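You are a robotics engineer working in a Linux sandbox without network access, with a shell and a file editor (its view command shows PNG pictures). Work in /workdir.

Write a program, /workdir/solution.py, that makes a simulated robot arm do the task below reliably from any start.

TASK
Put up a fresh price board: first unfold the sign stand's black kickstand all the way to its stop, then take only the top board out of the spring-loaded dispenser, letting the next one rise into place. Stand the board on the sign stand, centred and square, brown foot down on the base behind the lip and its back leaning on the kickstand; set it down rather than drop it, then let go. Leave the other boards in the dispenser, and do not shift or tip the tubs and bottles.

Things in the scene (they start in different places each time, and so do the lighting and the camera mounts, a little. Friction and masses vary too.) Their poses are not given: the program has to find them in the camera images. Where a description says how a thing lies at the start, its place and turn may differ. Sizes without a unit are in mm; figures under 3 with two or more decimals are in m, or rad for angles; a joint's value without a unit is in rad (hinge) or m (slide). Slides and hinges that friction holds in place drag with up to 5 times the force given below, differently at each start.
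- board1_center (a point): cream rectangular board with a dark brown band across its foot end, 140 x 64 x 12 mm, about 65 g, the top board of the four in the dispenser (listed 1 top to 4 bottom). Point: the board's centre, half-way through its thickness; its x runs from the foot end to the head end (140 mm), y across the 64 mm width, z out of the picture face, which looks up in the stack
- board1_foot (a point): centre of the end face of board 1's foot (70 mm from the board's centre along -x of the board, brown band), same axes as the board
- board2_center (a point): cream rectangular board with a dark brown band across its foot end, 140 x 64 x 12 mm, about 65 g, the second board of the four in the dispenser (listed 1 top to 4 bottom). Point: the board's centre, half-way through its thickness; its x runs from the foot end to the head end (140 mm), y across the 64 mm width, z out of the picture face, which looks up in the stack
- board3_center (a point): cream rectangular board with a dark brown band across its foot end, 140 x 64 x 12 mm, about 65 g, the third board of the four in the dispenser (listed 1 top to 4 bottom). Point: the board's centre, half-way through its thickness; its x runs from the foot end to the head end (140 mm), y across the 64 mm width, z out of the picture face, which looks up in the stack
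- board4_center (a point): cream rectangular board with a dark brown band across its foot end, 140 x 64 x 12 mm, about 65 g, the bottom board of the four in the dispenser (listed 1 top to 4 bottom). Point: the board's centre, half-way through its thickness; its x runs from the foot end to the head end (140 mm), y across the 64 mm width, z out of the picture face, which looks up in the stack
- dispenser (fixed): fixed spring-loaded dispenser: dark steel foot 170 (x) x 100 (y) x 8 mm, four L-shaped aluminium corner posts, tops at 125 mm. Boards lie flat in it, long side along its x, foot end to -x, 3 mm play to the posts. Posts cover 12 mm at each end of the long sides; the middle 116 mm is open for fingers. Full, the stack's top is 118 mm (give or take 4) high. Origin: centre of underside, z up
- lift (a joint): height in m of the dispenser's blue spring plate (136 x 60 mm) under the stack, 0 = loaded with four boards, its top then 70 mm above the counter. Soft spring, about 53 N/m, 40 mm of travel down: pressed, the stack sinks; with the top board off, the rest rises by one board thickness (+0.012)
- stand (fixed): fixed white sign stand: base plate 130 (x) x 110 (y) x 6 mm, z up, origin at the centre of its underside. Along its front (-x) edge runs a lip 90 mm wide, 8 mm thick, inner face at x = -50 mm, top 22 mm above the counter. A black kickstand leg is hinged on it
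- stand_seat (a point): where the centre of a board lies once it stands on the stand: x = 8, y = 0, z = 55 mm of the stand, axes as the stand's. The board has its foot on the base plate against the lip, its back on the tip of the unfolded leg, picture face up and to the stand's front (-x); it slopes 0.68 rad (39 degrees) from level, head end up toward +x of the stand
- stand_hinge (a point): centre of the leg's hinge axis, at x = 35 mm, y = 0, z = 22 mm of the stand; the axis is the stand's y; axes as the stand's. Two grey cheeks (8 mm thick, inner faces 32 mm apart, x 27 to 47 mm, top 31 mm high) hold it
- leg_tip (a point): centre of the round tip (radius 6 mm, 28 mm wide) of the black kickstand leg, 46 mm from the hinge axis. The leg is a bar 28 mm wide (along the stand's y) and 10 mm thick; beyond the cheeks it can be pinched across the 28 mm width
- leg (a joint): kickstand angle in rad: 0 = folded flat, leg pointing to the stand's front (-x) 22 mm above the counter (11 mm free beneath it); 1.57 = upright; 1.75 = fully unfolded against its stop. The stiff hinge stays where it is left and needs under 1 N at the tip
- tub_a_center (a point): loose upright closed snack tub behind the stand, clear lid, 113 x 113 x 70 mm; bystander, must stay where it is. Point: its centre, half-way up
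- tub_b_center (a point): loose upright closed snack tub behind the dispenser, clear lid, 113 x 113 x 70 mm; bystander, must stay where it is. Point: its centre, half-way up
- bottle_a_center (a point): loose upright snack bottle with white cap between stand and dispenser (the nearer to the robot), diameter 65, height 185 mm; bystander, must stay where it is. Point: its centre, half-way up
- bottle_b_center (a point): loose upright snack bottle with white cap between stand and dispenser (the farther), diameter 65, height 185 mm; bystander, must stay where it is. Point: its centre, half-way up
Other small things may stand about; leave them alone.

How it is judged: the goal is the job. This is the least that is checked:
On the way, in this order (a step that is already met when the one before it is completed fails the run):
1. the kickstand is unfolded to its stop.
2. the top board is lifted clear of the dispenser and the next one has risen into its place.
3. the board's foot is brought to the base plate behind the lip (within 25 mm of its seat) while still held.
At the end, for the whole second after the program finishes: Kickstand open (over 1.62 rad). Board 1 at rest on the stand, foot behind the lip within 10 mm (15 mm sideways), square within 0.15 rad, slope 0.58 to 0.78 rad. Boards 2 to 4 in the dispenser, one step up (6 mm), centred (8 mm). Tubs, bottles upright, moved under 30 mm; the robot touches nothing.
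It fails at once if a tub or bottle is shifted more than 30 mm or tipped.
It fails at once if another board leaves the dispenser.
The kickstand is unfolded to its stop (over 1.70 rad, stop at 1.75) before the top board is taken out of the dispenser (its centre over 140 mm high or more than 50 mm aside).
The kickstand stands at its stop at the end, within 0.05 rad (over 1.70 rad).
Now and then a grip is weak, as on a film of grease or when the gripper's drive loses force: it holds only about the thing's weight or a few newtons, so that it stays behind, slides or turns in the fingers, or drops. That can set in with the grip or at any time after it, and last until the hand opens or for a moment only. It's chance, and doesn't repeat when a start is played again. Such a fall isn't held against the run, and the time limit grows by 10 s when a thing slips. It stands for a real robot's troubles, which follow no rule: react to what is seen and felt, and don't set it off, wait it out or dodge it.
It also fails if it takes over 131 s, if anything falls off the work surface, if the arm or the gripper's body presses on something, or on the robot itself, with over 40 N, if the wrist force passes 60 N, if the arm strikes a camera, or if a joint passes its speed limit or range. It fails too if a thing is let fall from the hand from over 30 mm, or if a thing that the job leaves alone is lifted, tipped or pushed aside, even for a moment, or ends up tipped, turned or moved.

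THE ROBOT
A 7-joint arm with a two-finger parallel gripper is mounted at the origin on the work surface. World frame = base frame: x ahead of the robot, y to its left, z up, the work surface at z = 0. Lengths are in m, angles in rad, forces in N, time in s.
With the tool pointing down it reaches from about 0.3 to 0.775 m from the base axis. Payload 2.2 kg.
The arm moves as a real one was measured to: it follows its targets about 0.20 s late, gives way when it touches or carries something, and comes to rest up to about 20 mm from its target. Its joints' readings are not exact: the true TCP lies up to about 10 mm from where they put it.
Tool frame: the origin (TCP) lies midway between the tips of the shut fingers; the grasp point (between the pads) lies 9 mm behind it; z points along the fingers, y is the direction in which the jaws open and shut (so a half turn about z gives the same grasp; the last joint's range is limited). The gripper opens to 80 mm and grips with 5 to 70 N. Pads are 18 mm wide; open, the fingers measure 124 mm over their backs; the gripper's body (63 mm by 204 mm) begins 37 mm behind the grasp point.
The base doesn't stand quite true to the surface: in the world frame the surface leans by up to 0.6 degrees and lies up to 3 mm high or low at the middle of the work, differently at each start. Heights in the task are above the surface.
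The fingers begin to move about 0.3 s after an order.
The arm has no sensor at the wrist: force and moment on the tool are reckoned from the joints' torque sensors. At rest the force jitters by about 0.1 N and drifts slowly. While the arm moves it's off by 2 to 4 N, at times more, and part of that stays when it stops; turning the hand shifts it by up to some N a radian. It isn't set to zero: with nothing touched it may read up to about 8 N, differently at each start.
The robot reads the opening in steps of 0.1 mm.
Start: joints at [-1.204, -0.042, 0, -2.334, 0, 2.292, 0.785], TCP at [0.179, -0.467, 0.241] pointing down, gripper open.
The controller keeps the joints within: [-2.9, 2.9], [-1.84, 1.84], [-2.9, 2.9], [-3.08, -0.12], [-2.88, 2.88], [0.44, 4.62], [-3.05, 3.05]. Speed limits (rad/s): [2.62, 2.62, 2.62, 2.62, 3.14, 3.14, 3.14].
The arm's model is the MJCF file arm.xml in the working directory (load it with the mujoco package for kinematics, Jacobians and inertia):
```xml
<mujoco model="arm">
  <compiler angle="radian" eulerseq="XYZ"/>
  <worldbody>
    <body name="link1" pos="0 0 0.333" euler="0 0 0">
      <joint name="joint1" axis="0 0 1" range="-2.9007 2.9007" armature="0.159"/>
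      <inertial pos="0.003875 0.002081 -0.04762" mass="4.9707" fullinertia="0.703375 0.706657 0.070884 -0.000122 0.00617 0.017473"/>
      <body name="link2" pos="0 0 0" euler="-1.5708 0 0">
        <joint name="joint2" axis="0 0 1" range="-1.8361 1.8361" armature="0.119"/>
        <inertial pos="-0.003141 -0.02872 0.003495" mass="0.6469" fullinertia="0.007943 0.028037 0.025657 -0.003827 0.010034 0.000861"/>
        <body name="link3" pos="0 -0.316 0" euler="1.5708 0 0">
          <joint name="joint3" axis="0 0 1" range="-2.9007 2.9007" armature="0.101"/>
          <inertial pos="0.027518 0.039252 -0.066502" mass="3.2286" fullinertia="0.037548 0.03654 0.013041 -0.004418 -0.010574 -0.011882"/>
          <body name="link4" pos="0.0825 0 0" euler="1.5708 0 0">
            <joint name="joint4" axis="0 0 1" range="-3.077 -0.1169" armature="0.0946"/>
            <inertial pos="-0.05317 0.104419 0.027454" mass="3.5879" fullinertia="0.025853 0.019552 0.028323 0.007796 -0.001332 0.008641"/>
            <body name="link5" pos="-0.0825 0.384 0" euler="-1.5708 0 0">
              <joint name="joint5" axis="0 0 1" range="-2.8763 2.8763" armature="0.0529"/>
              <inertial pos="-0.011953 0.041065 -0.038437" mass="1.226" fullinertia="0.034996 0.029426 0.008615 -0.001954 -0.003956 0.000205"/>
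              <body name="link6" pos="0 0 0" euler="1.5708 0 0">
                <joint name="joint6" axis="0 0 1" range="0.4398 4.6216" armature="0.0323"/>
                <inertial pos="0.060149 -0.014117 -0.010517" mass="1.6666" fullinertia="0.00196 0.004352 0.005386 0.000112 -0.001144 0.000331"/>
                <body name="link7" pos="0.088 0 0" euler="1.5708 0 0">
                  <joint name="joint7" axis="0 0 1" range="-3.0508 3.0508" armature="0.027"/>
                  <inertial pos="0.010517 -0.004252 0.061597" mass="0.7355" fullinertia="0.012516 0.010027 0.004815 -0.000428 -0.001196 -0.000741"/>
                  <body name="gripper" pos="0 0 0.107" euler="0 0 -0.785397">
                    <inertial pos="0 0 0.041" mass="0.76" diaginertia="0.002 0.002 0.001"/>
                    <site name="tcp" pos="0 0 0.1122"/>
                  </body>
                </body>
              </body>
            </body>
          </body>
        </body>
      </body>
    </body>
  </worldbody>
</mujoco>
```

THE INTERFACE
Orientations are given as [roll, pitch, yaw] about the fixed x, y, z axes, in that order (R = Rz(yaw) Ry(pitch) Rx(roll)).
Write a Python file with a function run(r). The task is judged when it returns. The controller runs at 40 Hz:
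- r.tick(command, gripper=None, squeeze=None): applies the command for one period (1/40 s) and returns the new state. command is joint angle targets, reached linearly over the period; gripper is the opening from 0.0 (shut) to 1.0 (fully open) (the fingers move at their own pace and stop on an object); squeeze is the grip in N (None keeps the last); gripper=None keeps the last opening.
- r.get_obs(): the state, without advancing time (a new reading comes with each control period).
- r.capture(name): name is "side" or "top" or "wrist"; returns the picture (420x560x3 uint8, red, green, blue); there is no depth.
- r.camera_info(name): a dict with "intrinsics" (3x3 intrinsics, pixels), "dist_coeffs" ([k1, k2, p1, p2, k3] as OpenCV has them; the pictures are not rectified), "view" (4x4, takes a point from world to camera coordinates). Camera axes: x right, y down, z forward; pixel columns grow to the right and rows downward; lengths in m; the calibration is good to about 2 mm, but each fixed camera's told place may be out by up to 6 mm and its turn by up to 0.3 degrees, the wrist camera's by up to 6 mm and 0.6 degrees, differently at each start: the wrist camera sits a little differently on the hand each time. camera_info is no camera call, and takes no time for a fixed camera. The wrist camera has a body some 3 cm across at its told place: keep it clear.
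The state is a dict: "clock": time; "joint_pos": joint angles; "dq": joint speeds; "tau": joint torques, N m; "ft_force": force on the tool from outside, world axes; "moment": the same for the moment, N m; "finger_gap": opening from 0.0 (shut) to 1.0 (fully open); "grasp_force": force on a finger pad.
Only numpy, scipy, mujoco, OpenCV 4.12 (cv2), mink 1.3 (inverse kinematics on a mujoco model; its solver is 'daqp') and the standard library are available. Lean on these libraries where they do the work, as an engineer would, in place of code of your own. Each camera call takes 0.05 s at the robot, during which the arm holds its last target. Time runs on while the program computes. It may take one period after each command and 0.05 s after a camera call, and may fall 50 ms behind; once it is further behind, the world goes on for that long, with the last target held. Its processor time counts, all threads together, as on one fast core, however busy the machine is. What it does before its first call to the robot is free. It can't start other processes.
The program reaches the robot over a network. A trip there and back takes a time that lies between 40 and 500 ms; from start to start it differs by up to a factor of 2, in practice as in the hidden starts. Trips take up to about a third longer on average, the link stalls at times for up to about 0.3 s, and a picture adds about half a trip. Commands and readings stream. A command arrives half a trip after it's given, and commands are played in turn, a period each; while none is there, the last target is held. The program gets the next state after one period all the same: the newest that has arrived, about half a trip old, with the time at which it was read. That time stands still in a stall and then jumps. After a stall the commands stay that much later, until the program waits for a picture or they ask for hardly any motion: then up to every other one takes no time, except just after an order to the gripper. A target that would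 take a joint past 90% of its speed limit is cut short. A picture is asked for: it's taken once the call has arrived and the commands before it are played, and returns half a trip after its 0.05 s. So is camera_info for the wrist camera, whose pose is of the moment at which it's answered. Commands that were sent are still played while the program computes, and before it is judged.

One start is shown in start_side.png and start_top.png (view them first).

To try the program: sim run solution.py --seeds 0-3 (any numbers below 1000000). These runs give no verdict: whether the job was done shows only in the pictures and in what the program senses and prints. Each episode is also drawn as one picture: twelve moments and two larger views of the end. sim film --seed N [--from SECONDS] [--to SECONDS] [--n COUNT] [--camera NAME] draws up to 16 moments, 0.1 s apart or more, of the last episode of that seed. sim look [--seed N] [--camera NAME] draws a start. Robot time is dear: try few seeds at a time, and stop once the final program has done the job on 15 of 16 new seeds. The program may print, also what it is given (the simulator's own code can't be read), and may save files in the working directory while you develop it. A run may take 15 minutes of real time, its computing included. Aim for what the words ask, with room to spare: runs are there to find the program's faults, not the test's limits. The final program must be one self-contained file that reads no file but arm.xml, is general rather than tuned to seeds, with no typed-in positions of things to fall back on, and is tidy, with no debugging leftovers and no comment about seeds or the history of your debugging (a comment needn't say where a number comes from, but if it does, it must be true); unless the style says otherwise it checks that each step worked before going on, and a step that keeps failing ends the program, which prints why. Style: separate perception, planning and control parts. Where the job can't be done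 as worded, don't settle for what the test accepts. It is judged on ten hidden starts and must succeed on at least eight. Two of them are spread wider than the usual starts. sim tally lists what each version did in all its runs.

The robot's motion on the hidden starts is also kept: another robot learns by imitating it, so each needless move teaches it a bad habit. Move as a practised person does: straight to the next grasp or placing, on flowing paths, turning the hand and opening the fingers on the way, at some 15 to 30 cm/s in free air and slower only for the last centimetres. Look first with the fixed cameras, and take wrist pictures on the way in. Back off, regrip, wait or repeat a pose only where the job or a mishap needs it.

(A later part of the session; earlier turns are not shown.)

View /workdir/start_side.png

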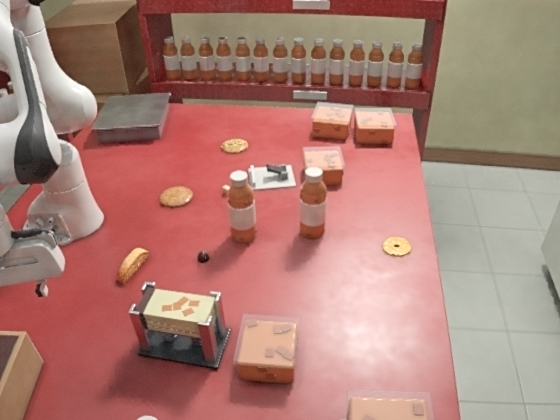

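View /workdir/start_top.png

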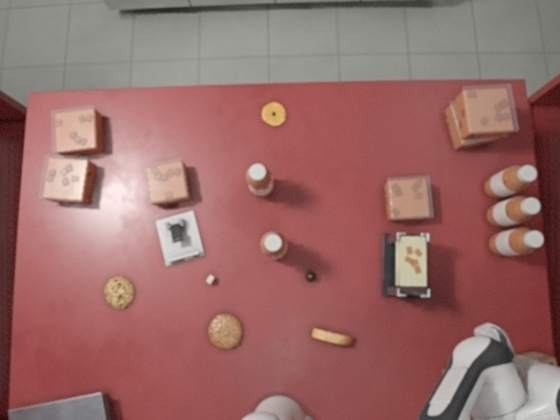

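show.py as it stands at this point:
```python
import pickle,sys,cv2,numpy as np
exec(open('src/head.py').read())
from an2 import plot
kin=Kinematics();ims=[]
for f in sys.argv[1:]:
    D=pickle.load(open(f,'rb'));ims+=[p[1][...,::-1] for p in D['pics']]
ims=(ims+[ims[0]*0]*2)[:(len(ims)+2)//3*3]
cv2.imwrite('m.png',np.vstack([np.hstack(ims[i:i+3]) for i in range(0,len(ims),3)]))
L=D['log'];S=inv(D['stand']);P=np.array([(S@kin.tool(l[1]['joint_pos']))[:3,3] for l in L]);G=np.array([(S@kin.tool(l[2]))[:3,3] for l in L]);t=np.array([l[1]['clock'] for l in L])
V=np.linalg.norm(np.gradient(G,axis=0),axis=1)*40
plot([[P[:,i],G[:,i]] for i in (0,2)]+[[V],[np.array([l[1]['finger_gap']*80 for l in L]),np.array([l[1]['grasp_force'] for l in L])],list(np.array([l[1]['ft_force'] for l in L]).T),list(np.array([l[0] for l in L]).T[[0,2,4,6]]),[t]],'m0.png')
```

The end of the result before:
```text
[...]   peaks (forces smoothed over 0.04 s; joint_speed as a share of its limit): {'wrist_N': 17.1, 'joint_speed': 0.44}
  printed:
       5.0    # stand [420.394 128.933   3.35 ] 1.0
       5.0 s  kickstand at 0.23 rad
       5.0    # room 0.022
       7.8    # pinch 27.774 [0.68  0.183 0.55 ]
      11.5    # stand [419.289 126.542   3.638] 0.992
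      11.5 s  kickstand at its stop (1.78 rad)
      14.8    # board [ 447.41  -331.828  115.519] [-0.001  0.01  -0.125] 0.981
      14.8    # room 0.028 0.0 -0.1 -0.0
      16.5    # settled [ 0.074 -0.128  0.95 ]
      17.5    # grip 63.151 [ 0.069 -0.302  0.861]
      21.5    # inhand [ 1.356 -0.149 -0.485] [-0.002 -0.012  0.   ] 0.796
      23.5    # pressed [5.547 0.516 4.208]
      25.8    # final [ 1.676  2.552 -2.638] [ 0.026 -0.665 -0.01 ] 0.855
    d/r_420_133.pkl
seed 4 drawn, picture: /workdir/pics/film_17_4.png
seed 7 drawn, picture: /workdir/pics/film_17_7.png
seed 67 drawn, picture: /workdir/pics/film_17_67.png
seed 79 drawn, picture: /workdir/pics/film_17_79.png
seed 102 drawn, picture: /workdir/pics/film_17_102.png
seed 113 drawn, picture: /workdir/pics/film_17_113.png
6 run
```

```bash
cd /workdir; python show.py d/r_575_105.pkl d/r_550_-130.pkl; sim film --seed 4 --from 21 --to 25.3 --n 12
```

View /workdir/m.png

View /workdir/m0.png

View /workdir/pics/film_17_4.png

```text
picture: /workdir/pics/part_0_4.png
```

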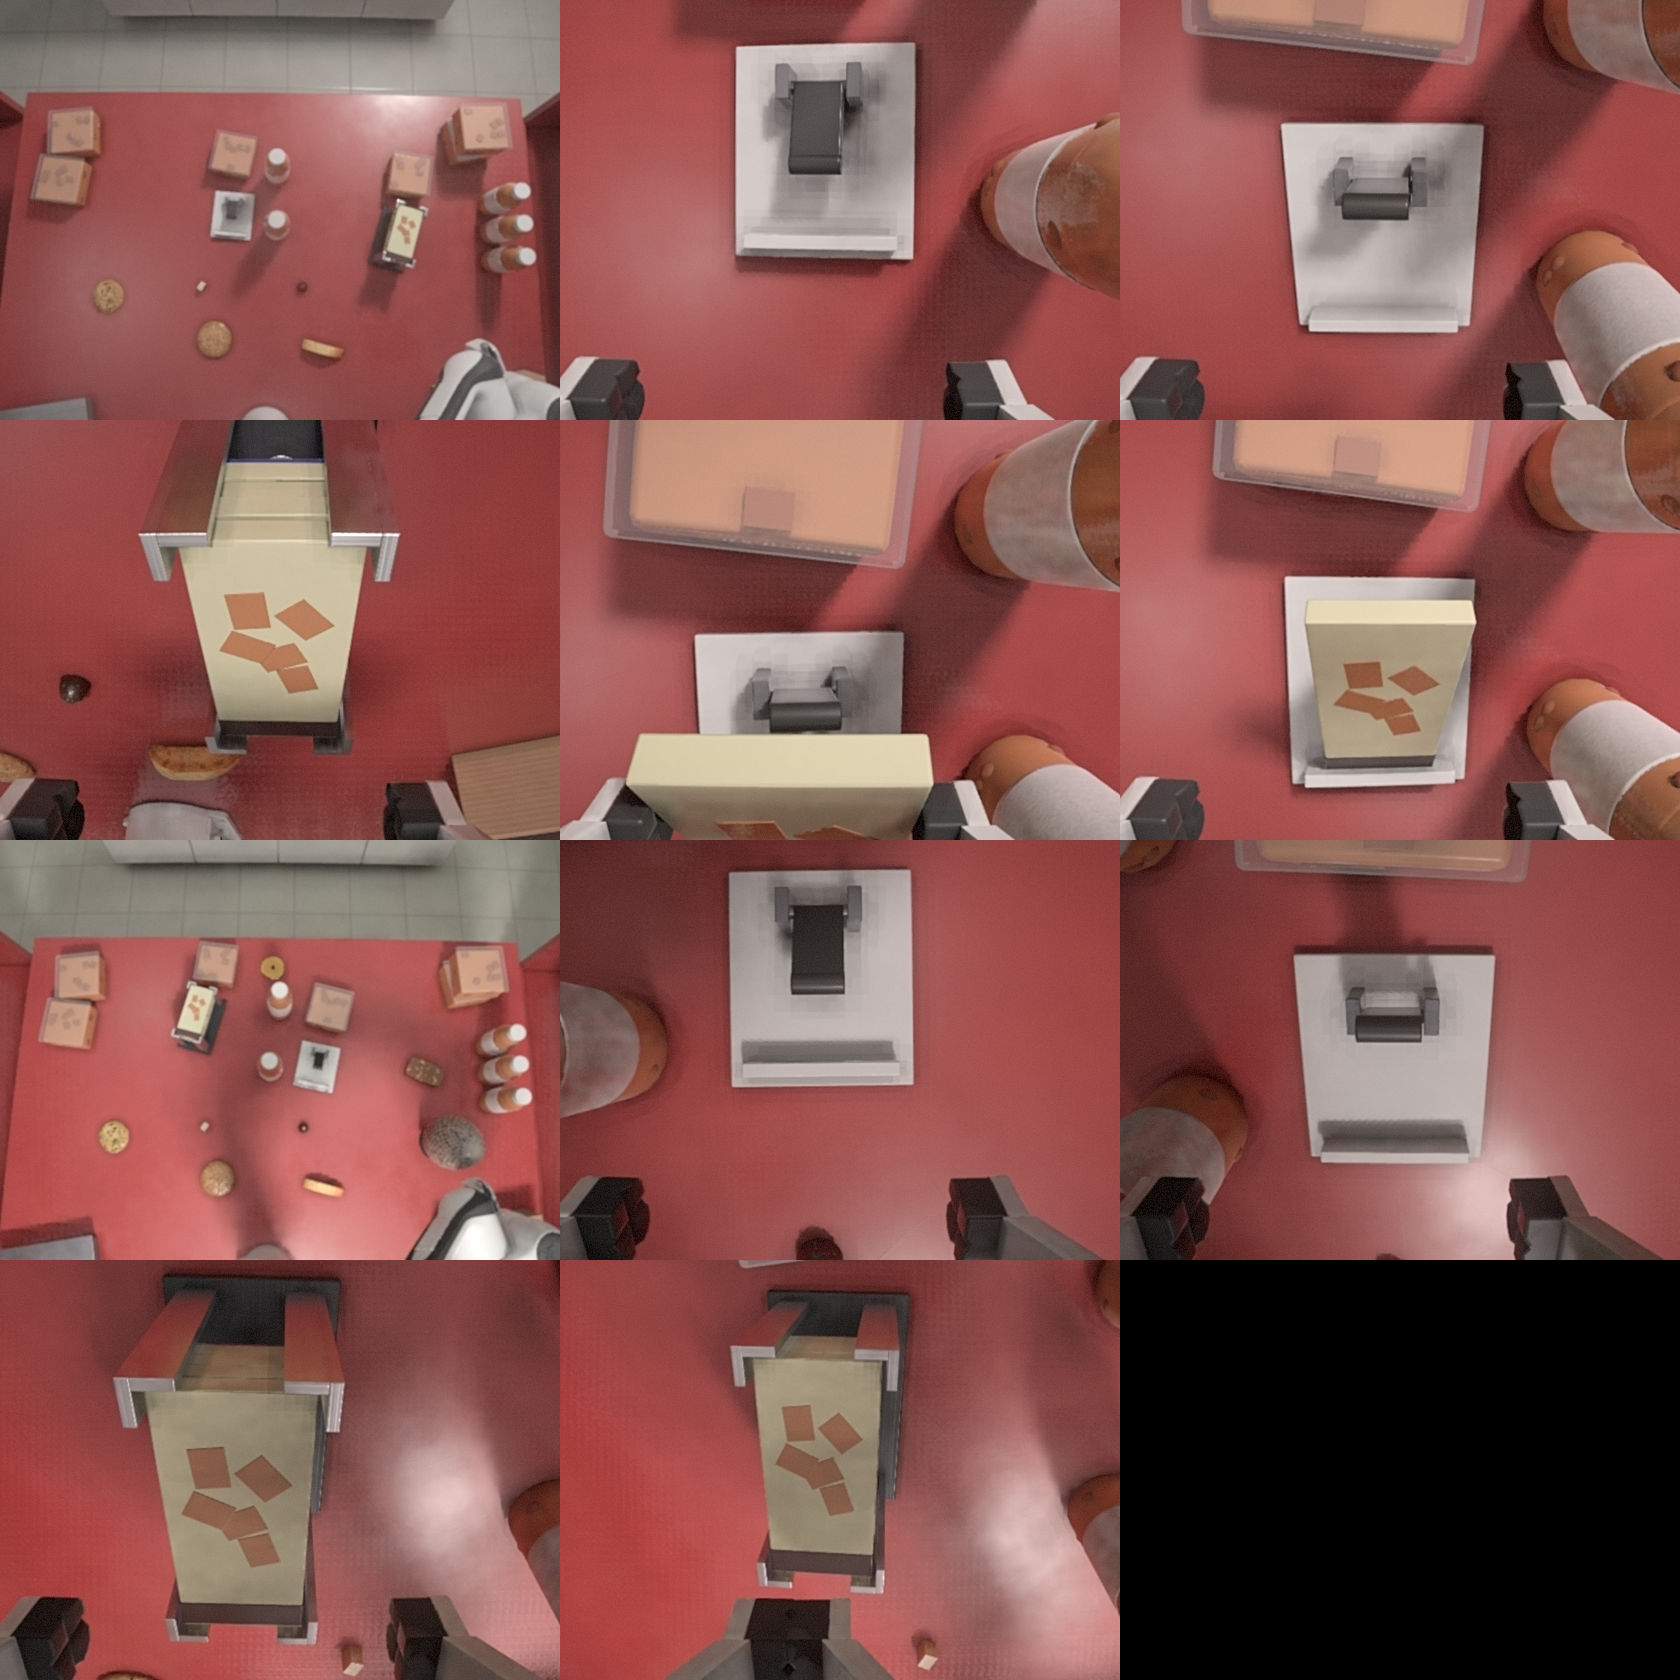

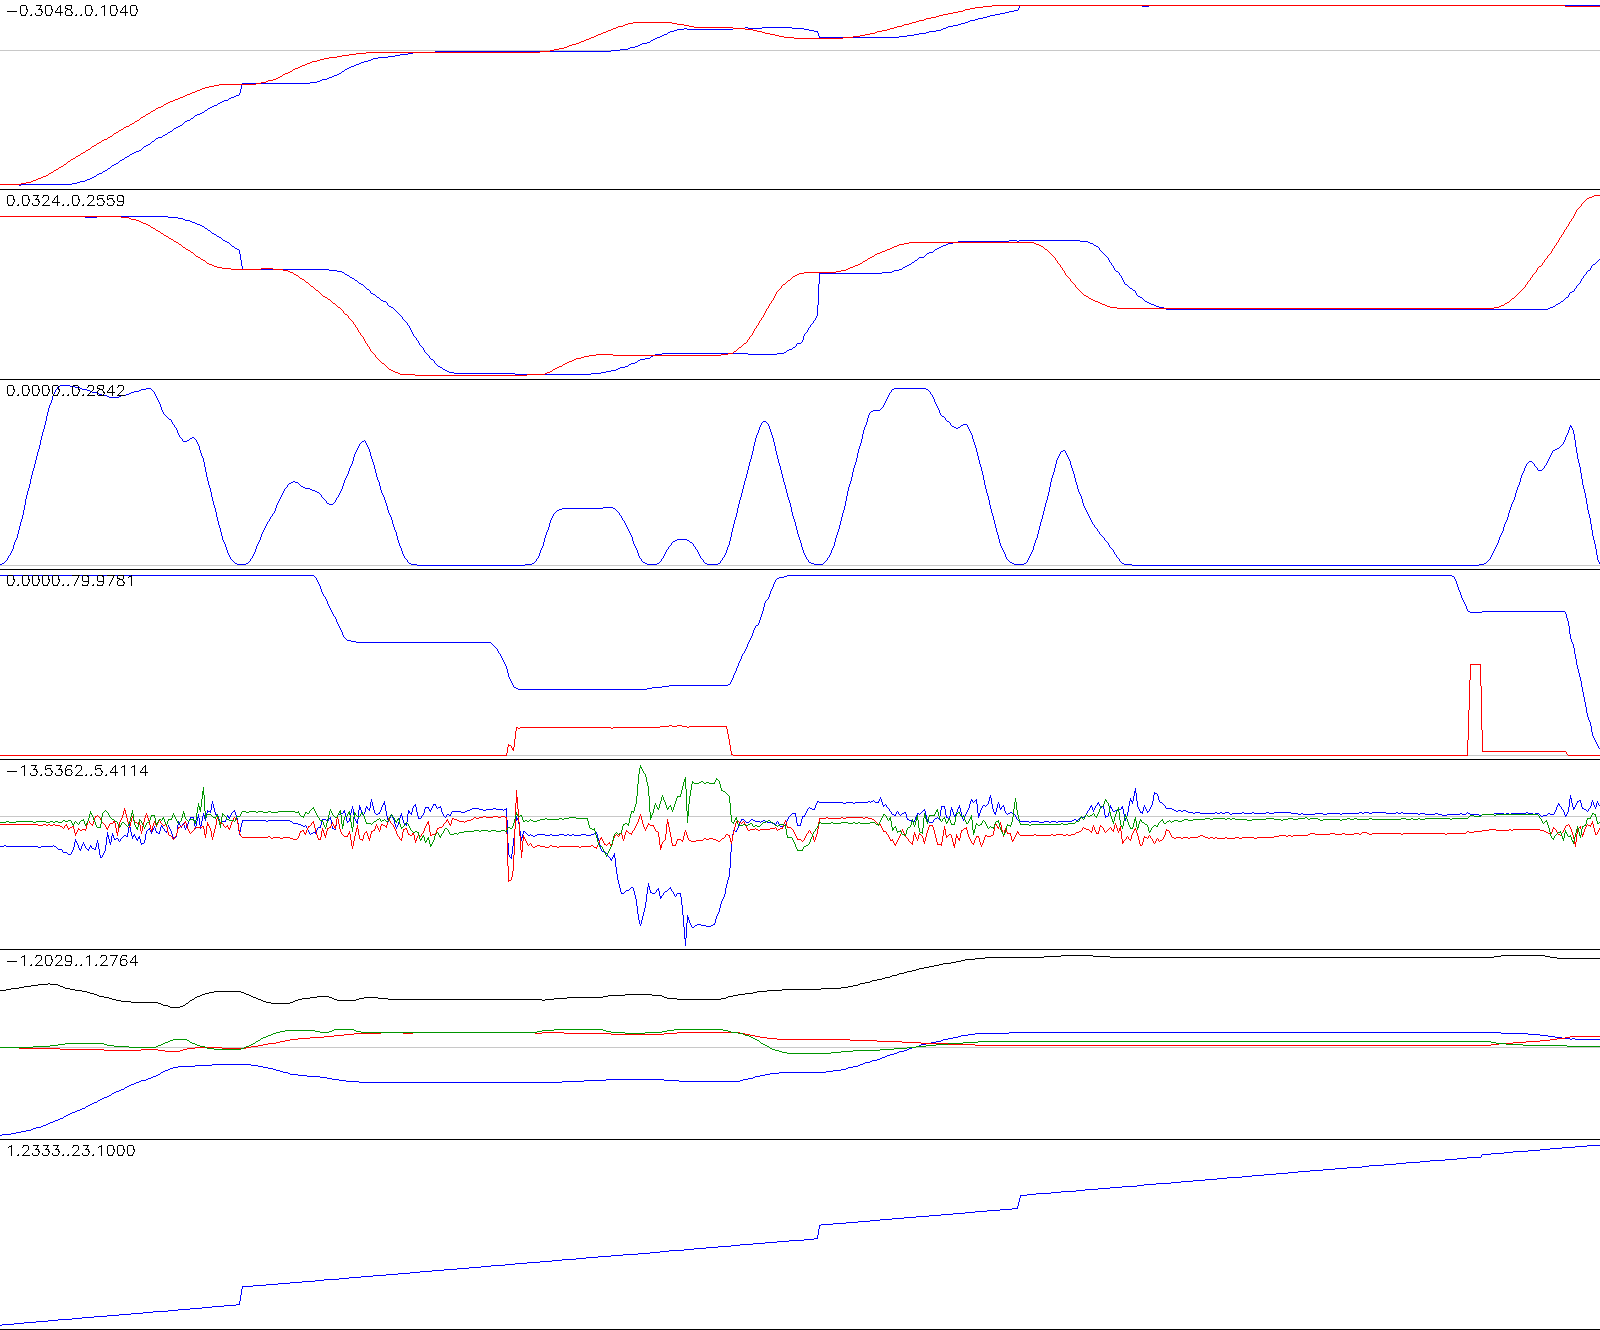

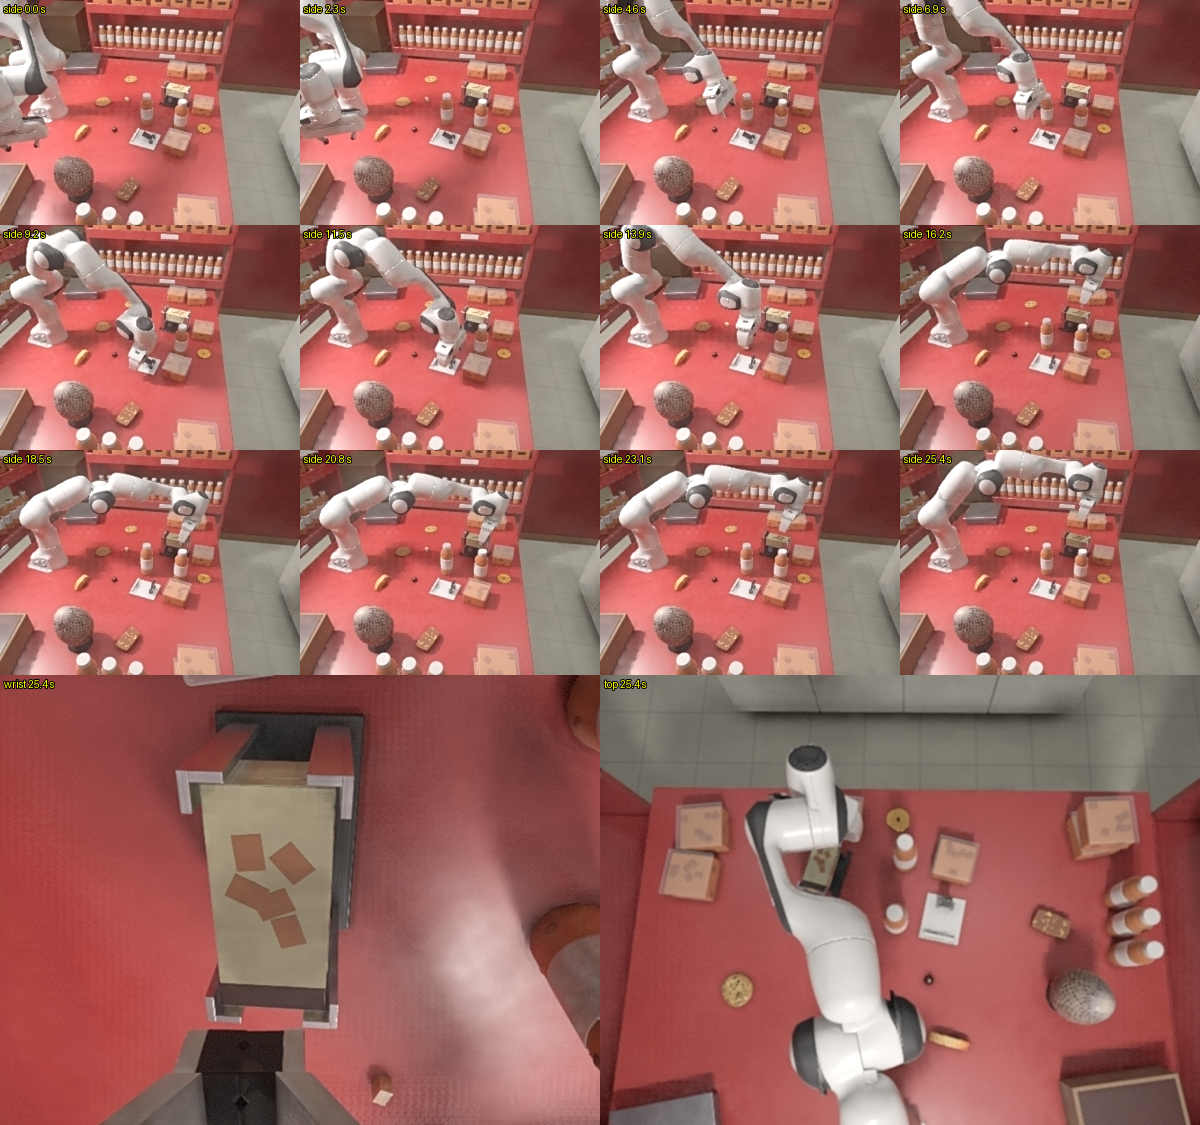

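```bash
cd /workdir; python show.py d/r_575_105.pkl; cat > press_tail.py <<'E'

import pickle
np.set_printoptions(precision=2,suppress=True)
def run(r):
    j=Job(r);arm=j.arm;out=[]
    board=shifted(j.surveyed.dispenser,(0,0,.112));g=hand_pose((0,0,.006+PAD_HALF*np.sin(.25)),-.25)
    j.travel(shifted(board@g,(0,0,.077)))
    v=j.wrist_view();board,share=locate_flat_board(v,board)
    arm.move([shifted(board@g,(0,0,.03)),shifted(board@g,(0,0,-.006))],arrive=.025,gap=.05);arm.wait(lambda:False,1.0)
    v=j.wrist_view(False);b2,s=fit_edges(v,shifted(board,(0,0,-.006)),BOARD_EDGES,[.004]*3+[.01]*3,(14,7,4,2.5))
    low=[(9e-3,0,0),(-9e-3,0,0)]
    print('share',share,s,'sank',(board[2,3]-b2[2,3])*1e3,'corner over first face',(apply(inv(board)@arm.tool,low)[:,2].min()-.006)*1e3,'corner over pressed face',(apply(inv(b2)@arm.tool,low)[:,2].min()-.006)*1e3)
    arm.move([shifted(board@g,(0,0,.04))])
E
cat full.py press_tail.py > press.py; sim run press.py --seeds 3,5,14
```

View /workdir/m0.png

```text
seed 3: ran (9.58 s, 0.33 s of it while the program computed)
  peaks (forces smoothed over 0.04 s; joint_speed as a share of its limit): {'wrist_N': 1.06, 'joint_speed': 0.26}
  printed:
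    share 1.0 0.7168674698795181 sank 6.093550710233569 corner over first face -4.579986895817271 corner over pressed face 1.5650440791834217
seed 5: ran (10.07 s, 0.32 s of it while the program computed)
  peaks (forces smoothed over 0.04 s; joint_speed as a share of its limit): {'wrist_N': 1.02, 'joint_speed': 0.26}
  printed:
    share 0.9897435897435898 0.6836158192090396 sank 6.664529629625424 corner over first face -5.017060461308487 corner over pressed face 1.697767527023949
seed 14: ran (10.12 s, 0.34 s of it while the program computed)
  peaks (forces smoothed over 0.04 s; joint_speed as a share of its limit): {'wrist_N': 1.03, 'joint_speed': 0.23}
  printed:
    share 0.9951690821256038 0.6890243902439024 sank 5.7683325896143165 corner over first face -4.7948930119414035 corner over pressed face 0.8461996781805314
seed 3 drawn, picture: /workdir/pics/film_20_3.png
seed 5 drawn, picture: /workdir/pics/film_20_5.png
seed 14 drawn, picture: /workdir/pics/film_20_14.png
3 run
```

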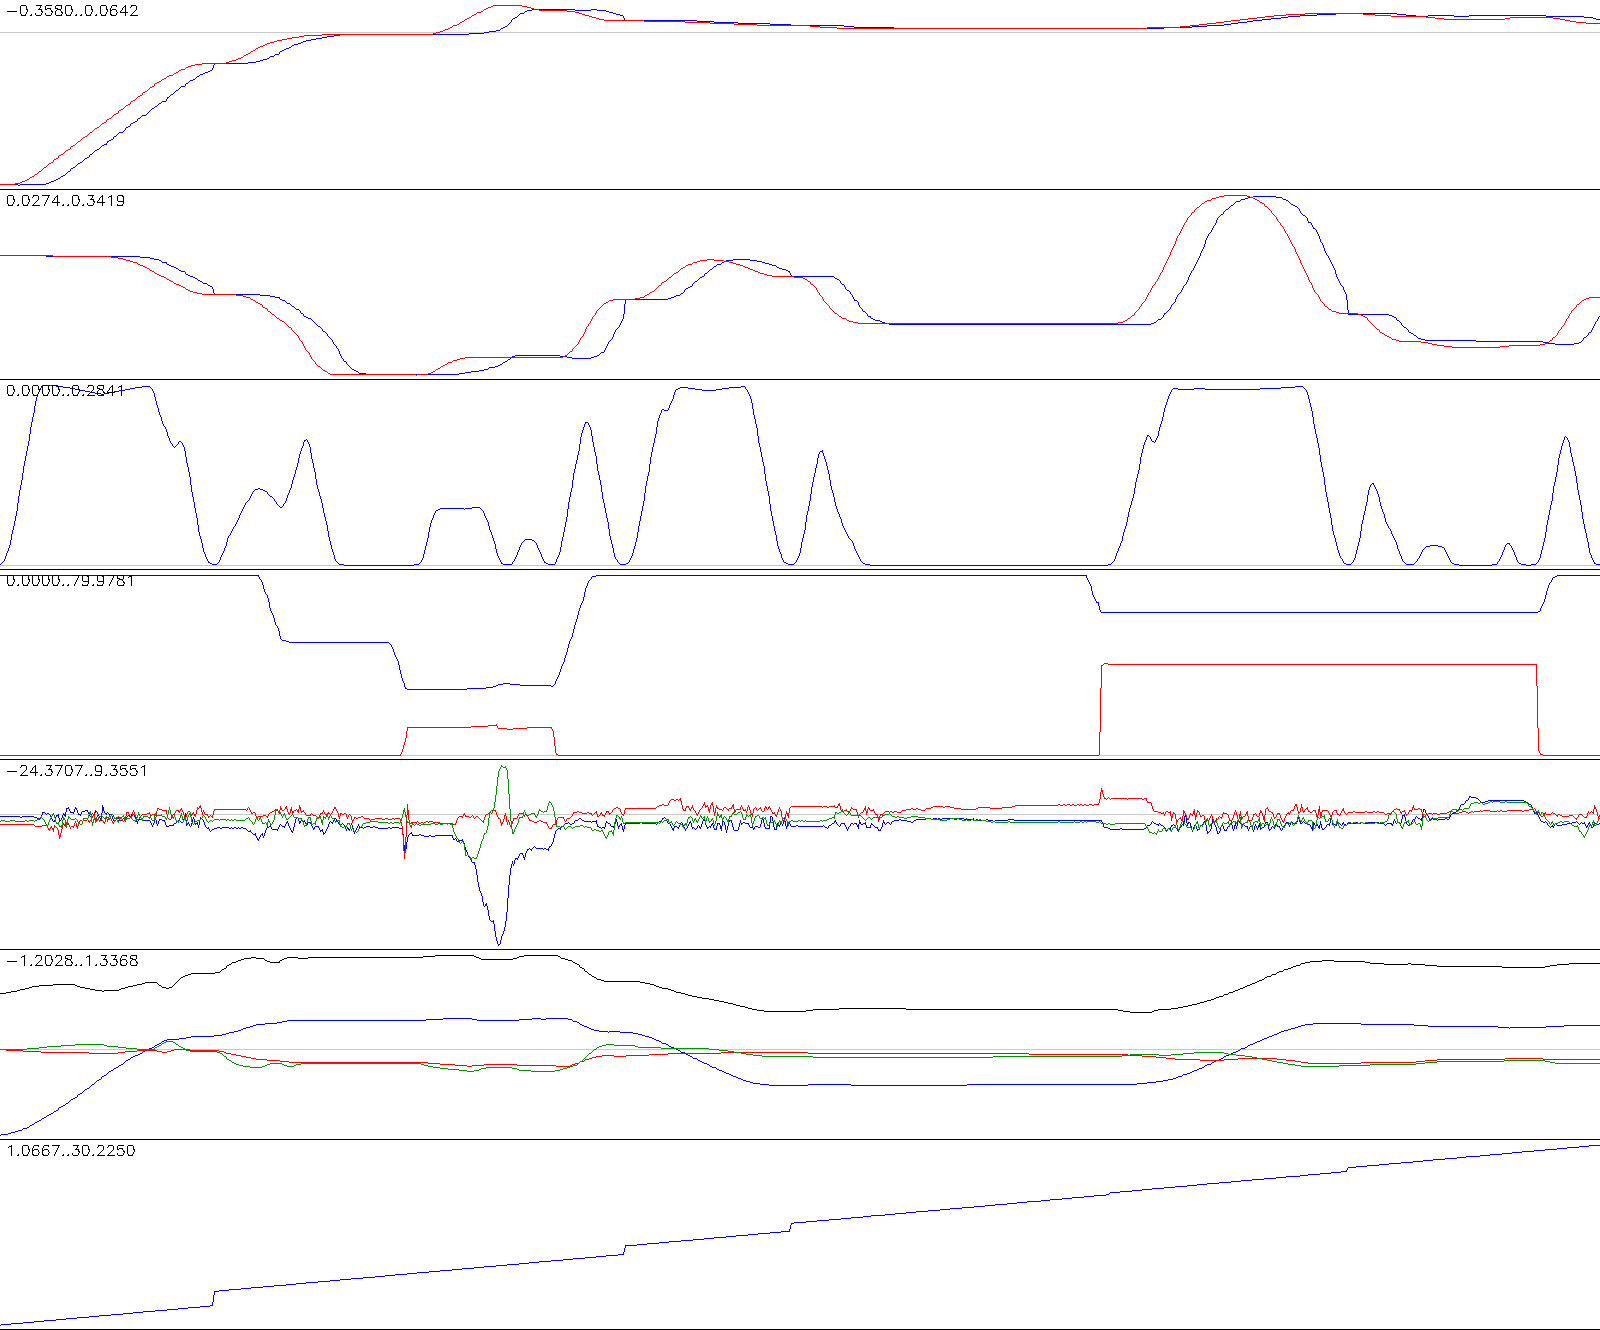

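```bash
cd /workdir; cat > cb3.py <<'E'
from tp import *
import tp
p=np.array([v for t in TILES for v in t]+[.0005,BAND_EDGE])
def edges(p,eye,mask=None):
    x,y,z=BOARD_HALF;S=[]
    for cx,cy,h,t in p[:20].reshape(5,4):
        c=apply(pose((cx,cy,z+h),(0,0,t)),np.array([(1,1,0),(1,-1,0),(-1,-1,0),(-1,1,0)])*[*TILE_HALF,0])
        for a,b in zip(c,np.roll(c,-1,0)):
            d=np.array([0,0,p[20]])*(np.cross([0,0,1],b-a)@(eye-a)>0);S.append((a-d,b-d))
    P,T=edge_points(S,.003)
    zz=-z if eye[0]>x else z
    F=edge_points([[(x,-.025,zz),(x,.025,zz)],[(.066,y,z),(-.05,y,z)],[(p[21],y,z),(p[21],-y,z)],[(-.05,-y,z),(.066,-y,z)]],.002)
    return np.r_[P,F[0]],np.r_[T,F[1]]
P0,T0=edges(p,np.zeros(3));free=np.max([d for d,_ in board_sketch(*(P0+.0015*np.cross([0,0,1],T0)).T[:2])[2:]],0)<0
V=[]
for f in sorted(glob.glob('d/r_*')):
    D=pickle.load(open(f,'rb'));X=D['mount']@pose(*np.split(np.median(D['fits'],0),2));W=[q for q in D['pics'] if q[0]=='wrist']
    if len(W)<5: continue
    seat=D['stand']@pose(SEAT,(0,-SLOPE,0))
    for kind,q,g in(('disp',W[-3],shifted(D['scene']['dispenser'],(0,0,.112))),('hand',W[-2],D['stand']@pose(SEAT+(.005,0,.048),(0,-SLOPE-.05,0))),('seat',W[-1],seat)):
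        v=View(q[1],D['cams']['wrist'],X@inv(kin.tool(q[2]['joint_pos'])))
        T,s=fit_edges(v,g,BOARD_EDGES,[.005]*3+[.03]*3,(16,8,4,2.5))
        if s>.55: V.append([v,T,kind])
print(len(V))
for r in(5,3,2.5):
    O=[]
    for v,T,k in V:
        eye=apply(inv(T),v.eye);P,Tn=edges(p,eye);uv,n,ok=nearest_steps(v,apply(T,P),Tn@T[:3,:3].T,r);ok&=free
        if k=='disp': ok&=P[:,0]<.055
        O.append((eye,uv,n,ok))
    def f(y):
        R=[]
        for i,((v,T,k),(eye,uv,n,ok)) in enumerate(zip(V,O)):
            M=T@pose(*np.split(y[22+6*i:28+6*i]*1e-3,2));R.append(((v.project(apply(M,edges(p+y[:22]*1e-3,eye)[0]))-uv)*n).sum(1)[ok])
        return np.concatenate(R)
    from scipy.sparse import lil_matrix
    sp=lil_matrix((sum(o[3].sum() for o in O),22+6*len(V)));a=0
    for i,o in enumerate(O): sp[a:a+o[3].sum(),:22]=1;sp[a:a+o[3].sum(),22+6*i:28+6*i]=1;a+=o[3].sum()
    s=least_squares(f,np.zeros(22+6*len(V)),loss='soft_l1',f_scale=.4,jac_sparsity=sp,max_nfev=15,x_scale='jac');p=p+s.x[:22]*1e-3
    for i,x in enumerate(V): x[1]=x[1]@pose(*np.split(s.x[22+6*i:28+6*i]*1e-3,2))
    print(np.median(abs(s.fun)),(abs(s.fun)<1.2).mean(),p[20:])
print(p[:20].reshape(5,4).round(5).tolist())
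for v,T,k in V: print(k,round(pitch_of(T),3),end='; ')
v=[x for x in V if x[2]=='hand'][0];im=cv2.resize(v[0].image[240:,80:400,::-1],None,fx=5,fy=5,interpolation=cv2.INTER_CUBIC)
for u in v[0].project(apply(v[1],edges(p,apply(inv(v[1]),v[0].eye))[0])): cv2.circle(im,(round((u[0]-80)*5+2),round((u[1]-240)*5+2)),2,(255,0,0),-1)
cv2.imwrite('m.png',im)
E
export OMP_NUM_THREADS=1 OPENBLAS_NUM_THREADS=1; python cb3.py
```

View /workdir/m.png

```text
16
0.1604286874849246 0.9816647264260768 [ 0.0005 -0.0533]
0.15895603109654627 0.9886726691838513 [ 0.0005 -0.0533]
0.15597901536461636 0.9889599070307961 [ 0.0005 -0.0533]
[[0.03513, 0.01002, 0.00083, 0.10032], [0.02969, -0.01212, 0.00032, 0.70054], [0.01187, 0.0121, 0.0007, 1.09898], [0.00461, -0.00205, 0.00054, 1.99828], [-0.01258, -0.01016, 0.0006, 0.2995]]
disp -0.002; hand 0.731; seat 0.682; disp 0.0; hand 0.755; seat 0.698; disp 0.015; hand 0.761; seat 0.696; disp 0.004; seat 0.699; disp 0.012; seat 0.68; disp 0.009; hand 0.741; seat 0.699;
```

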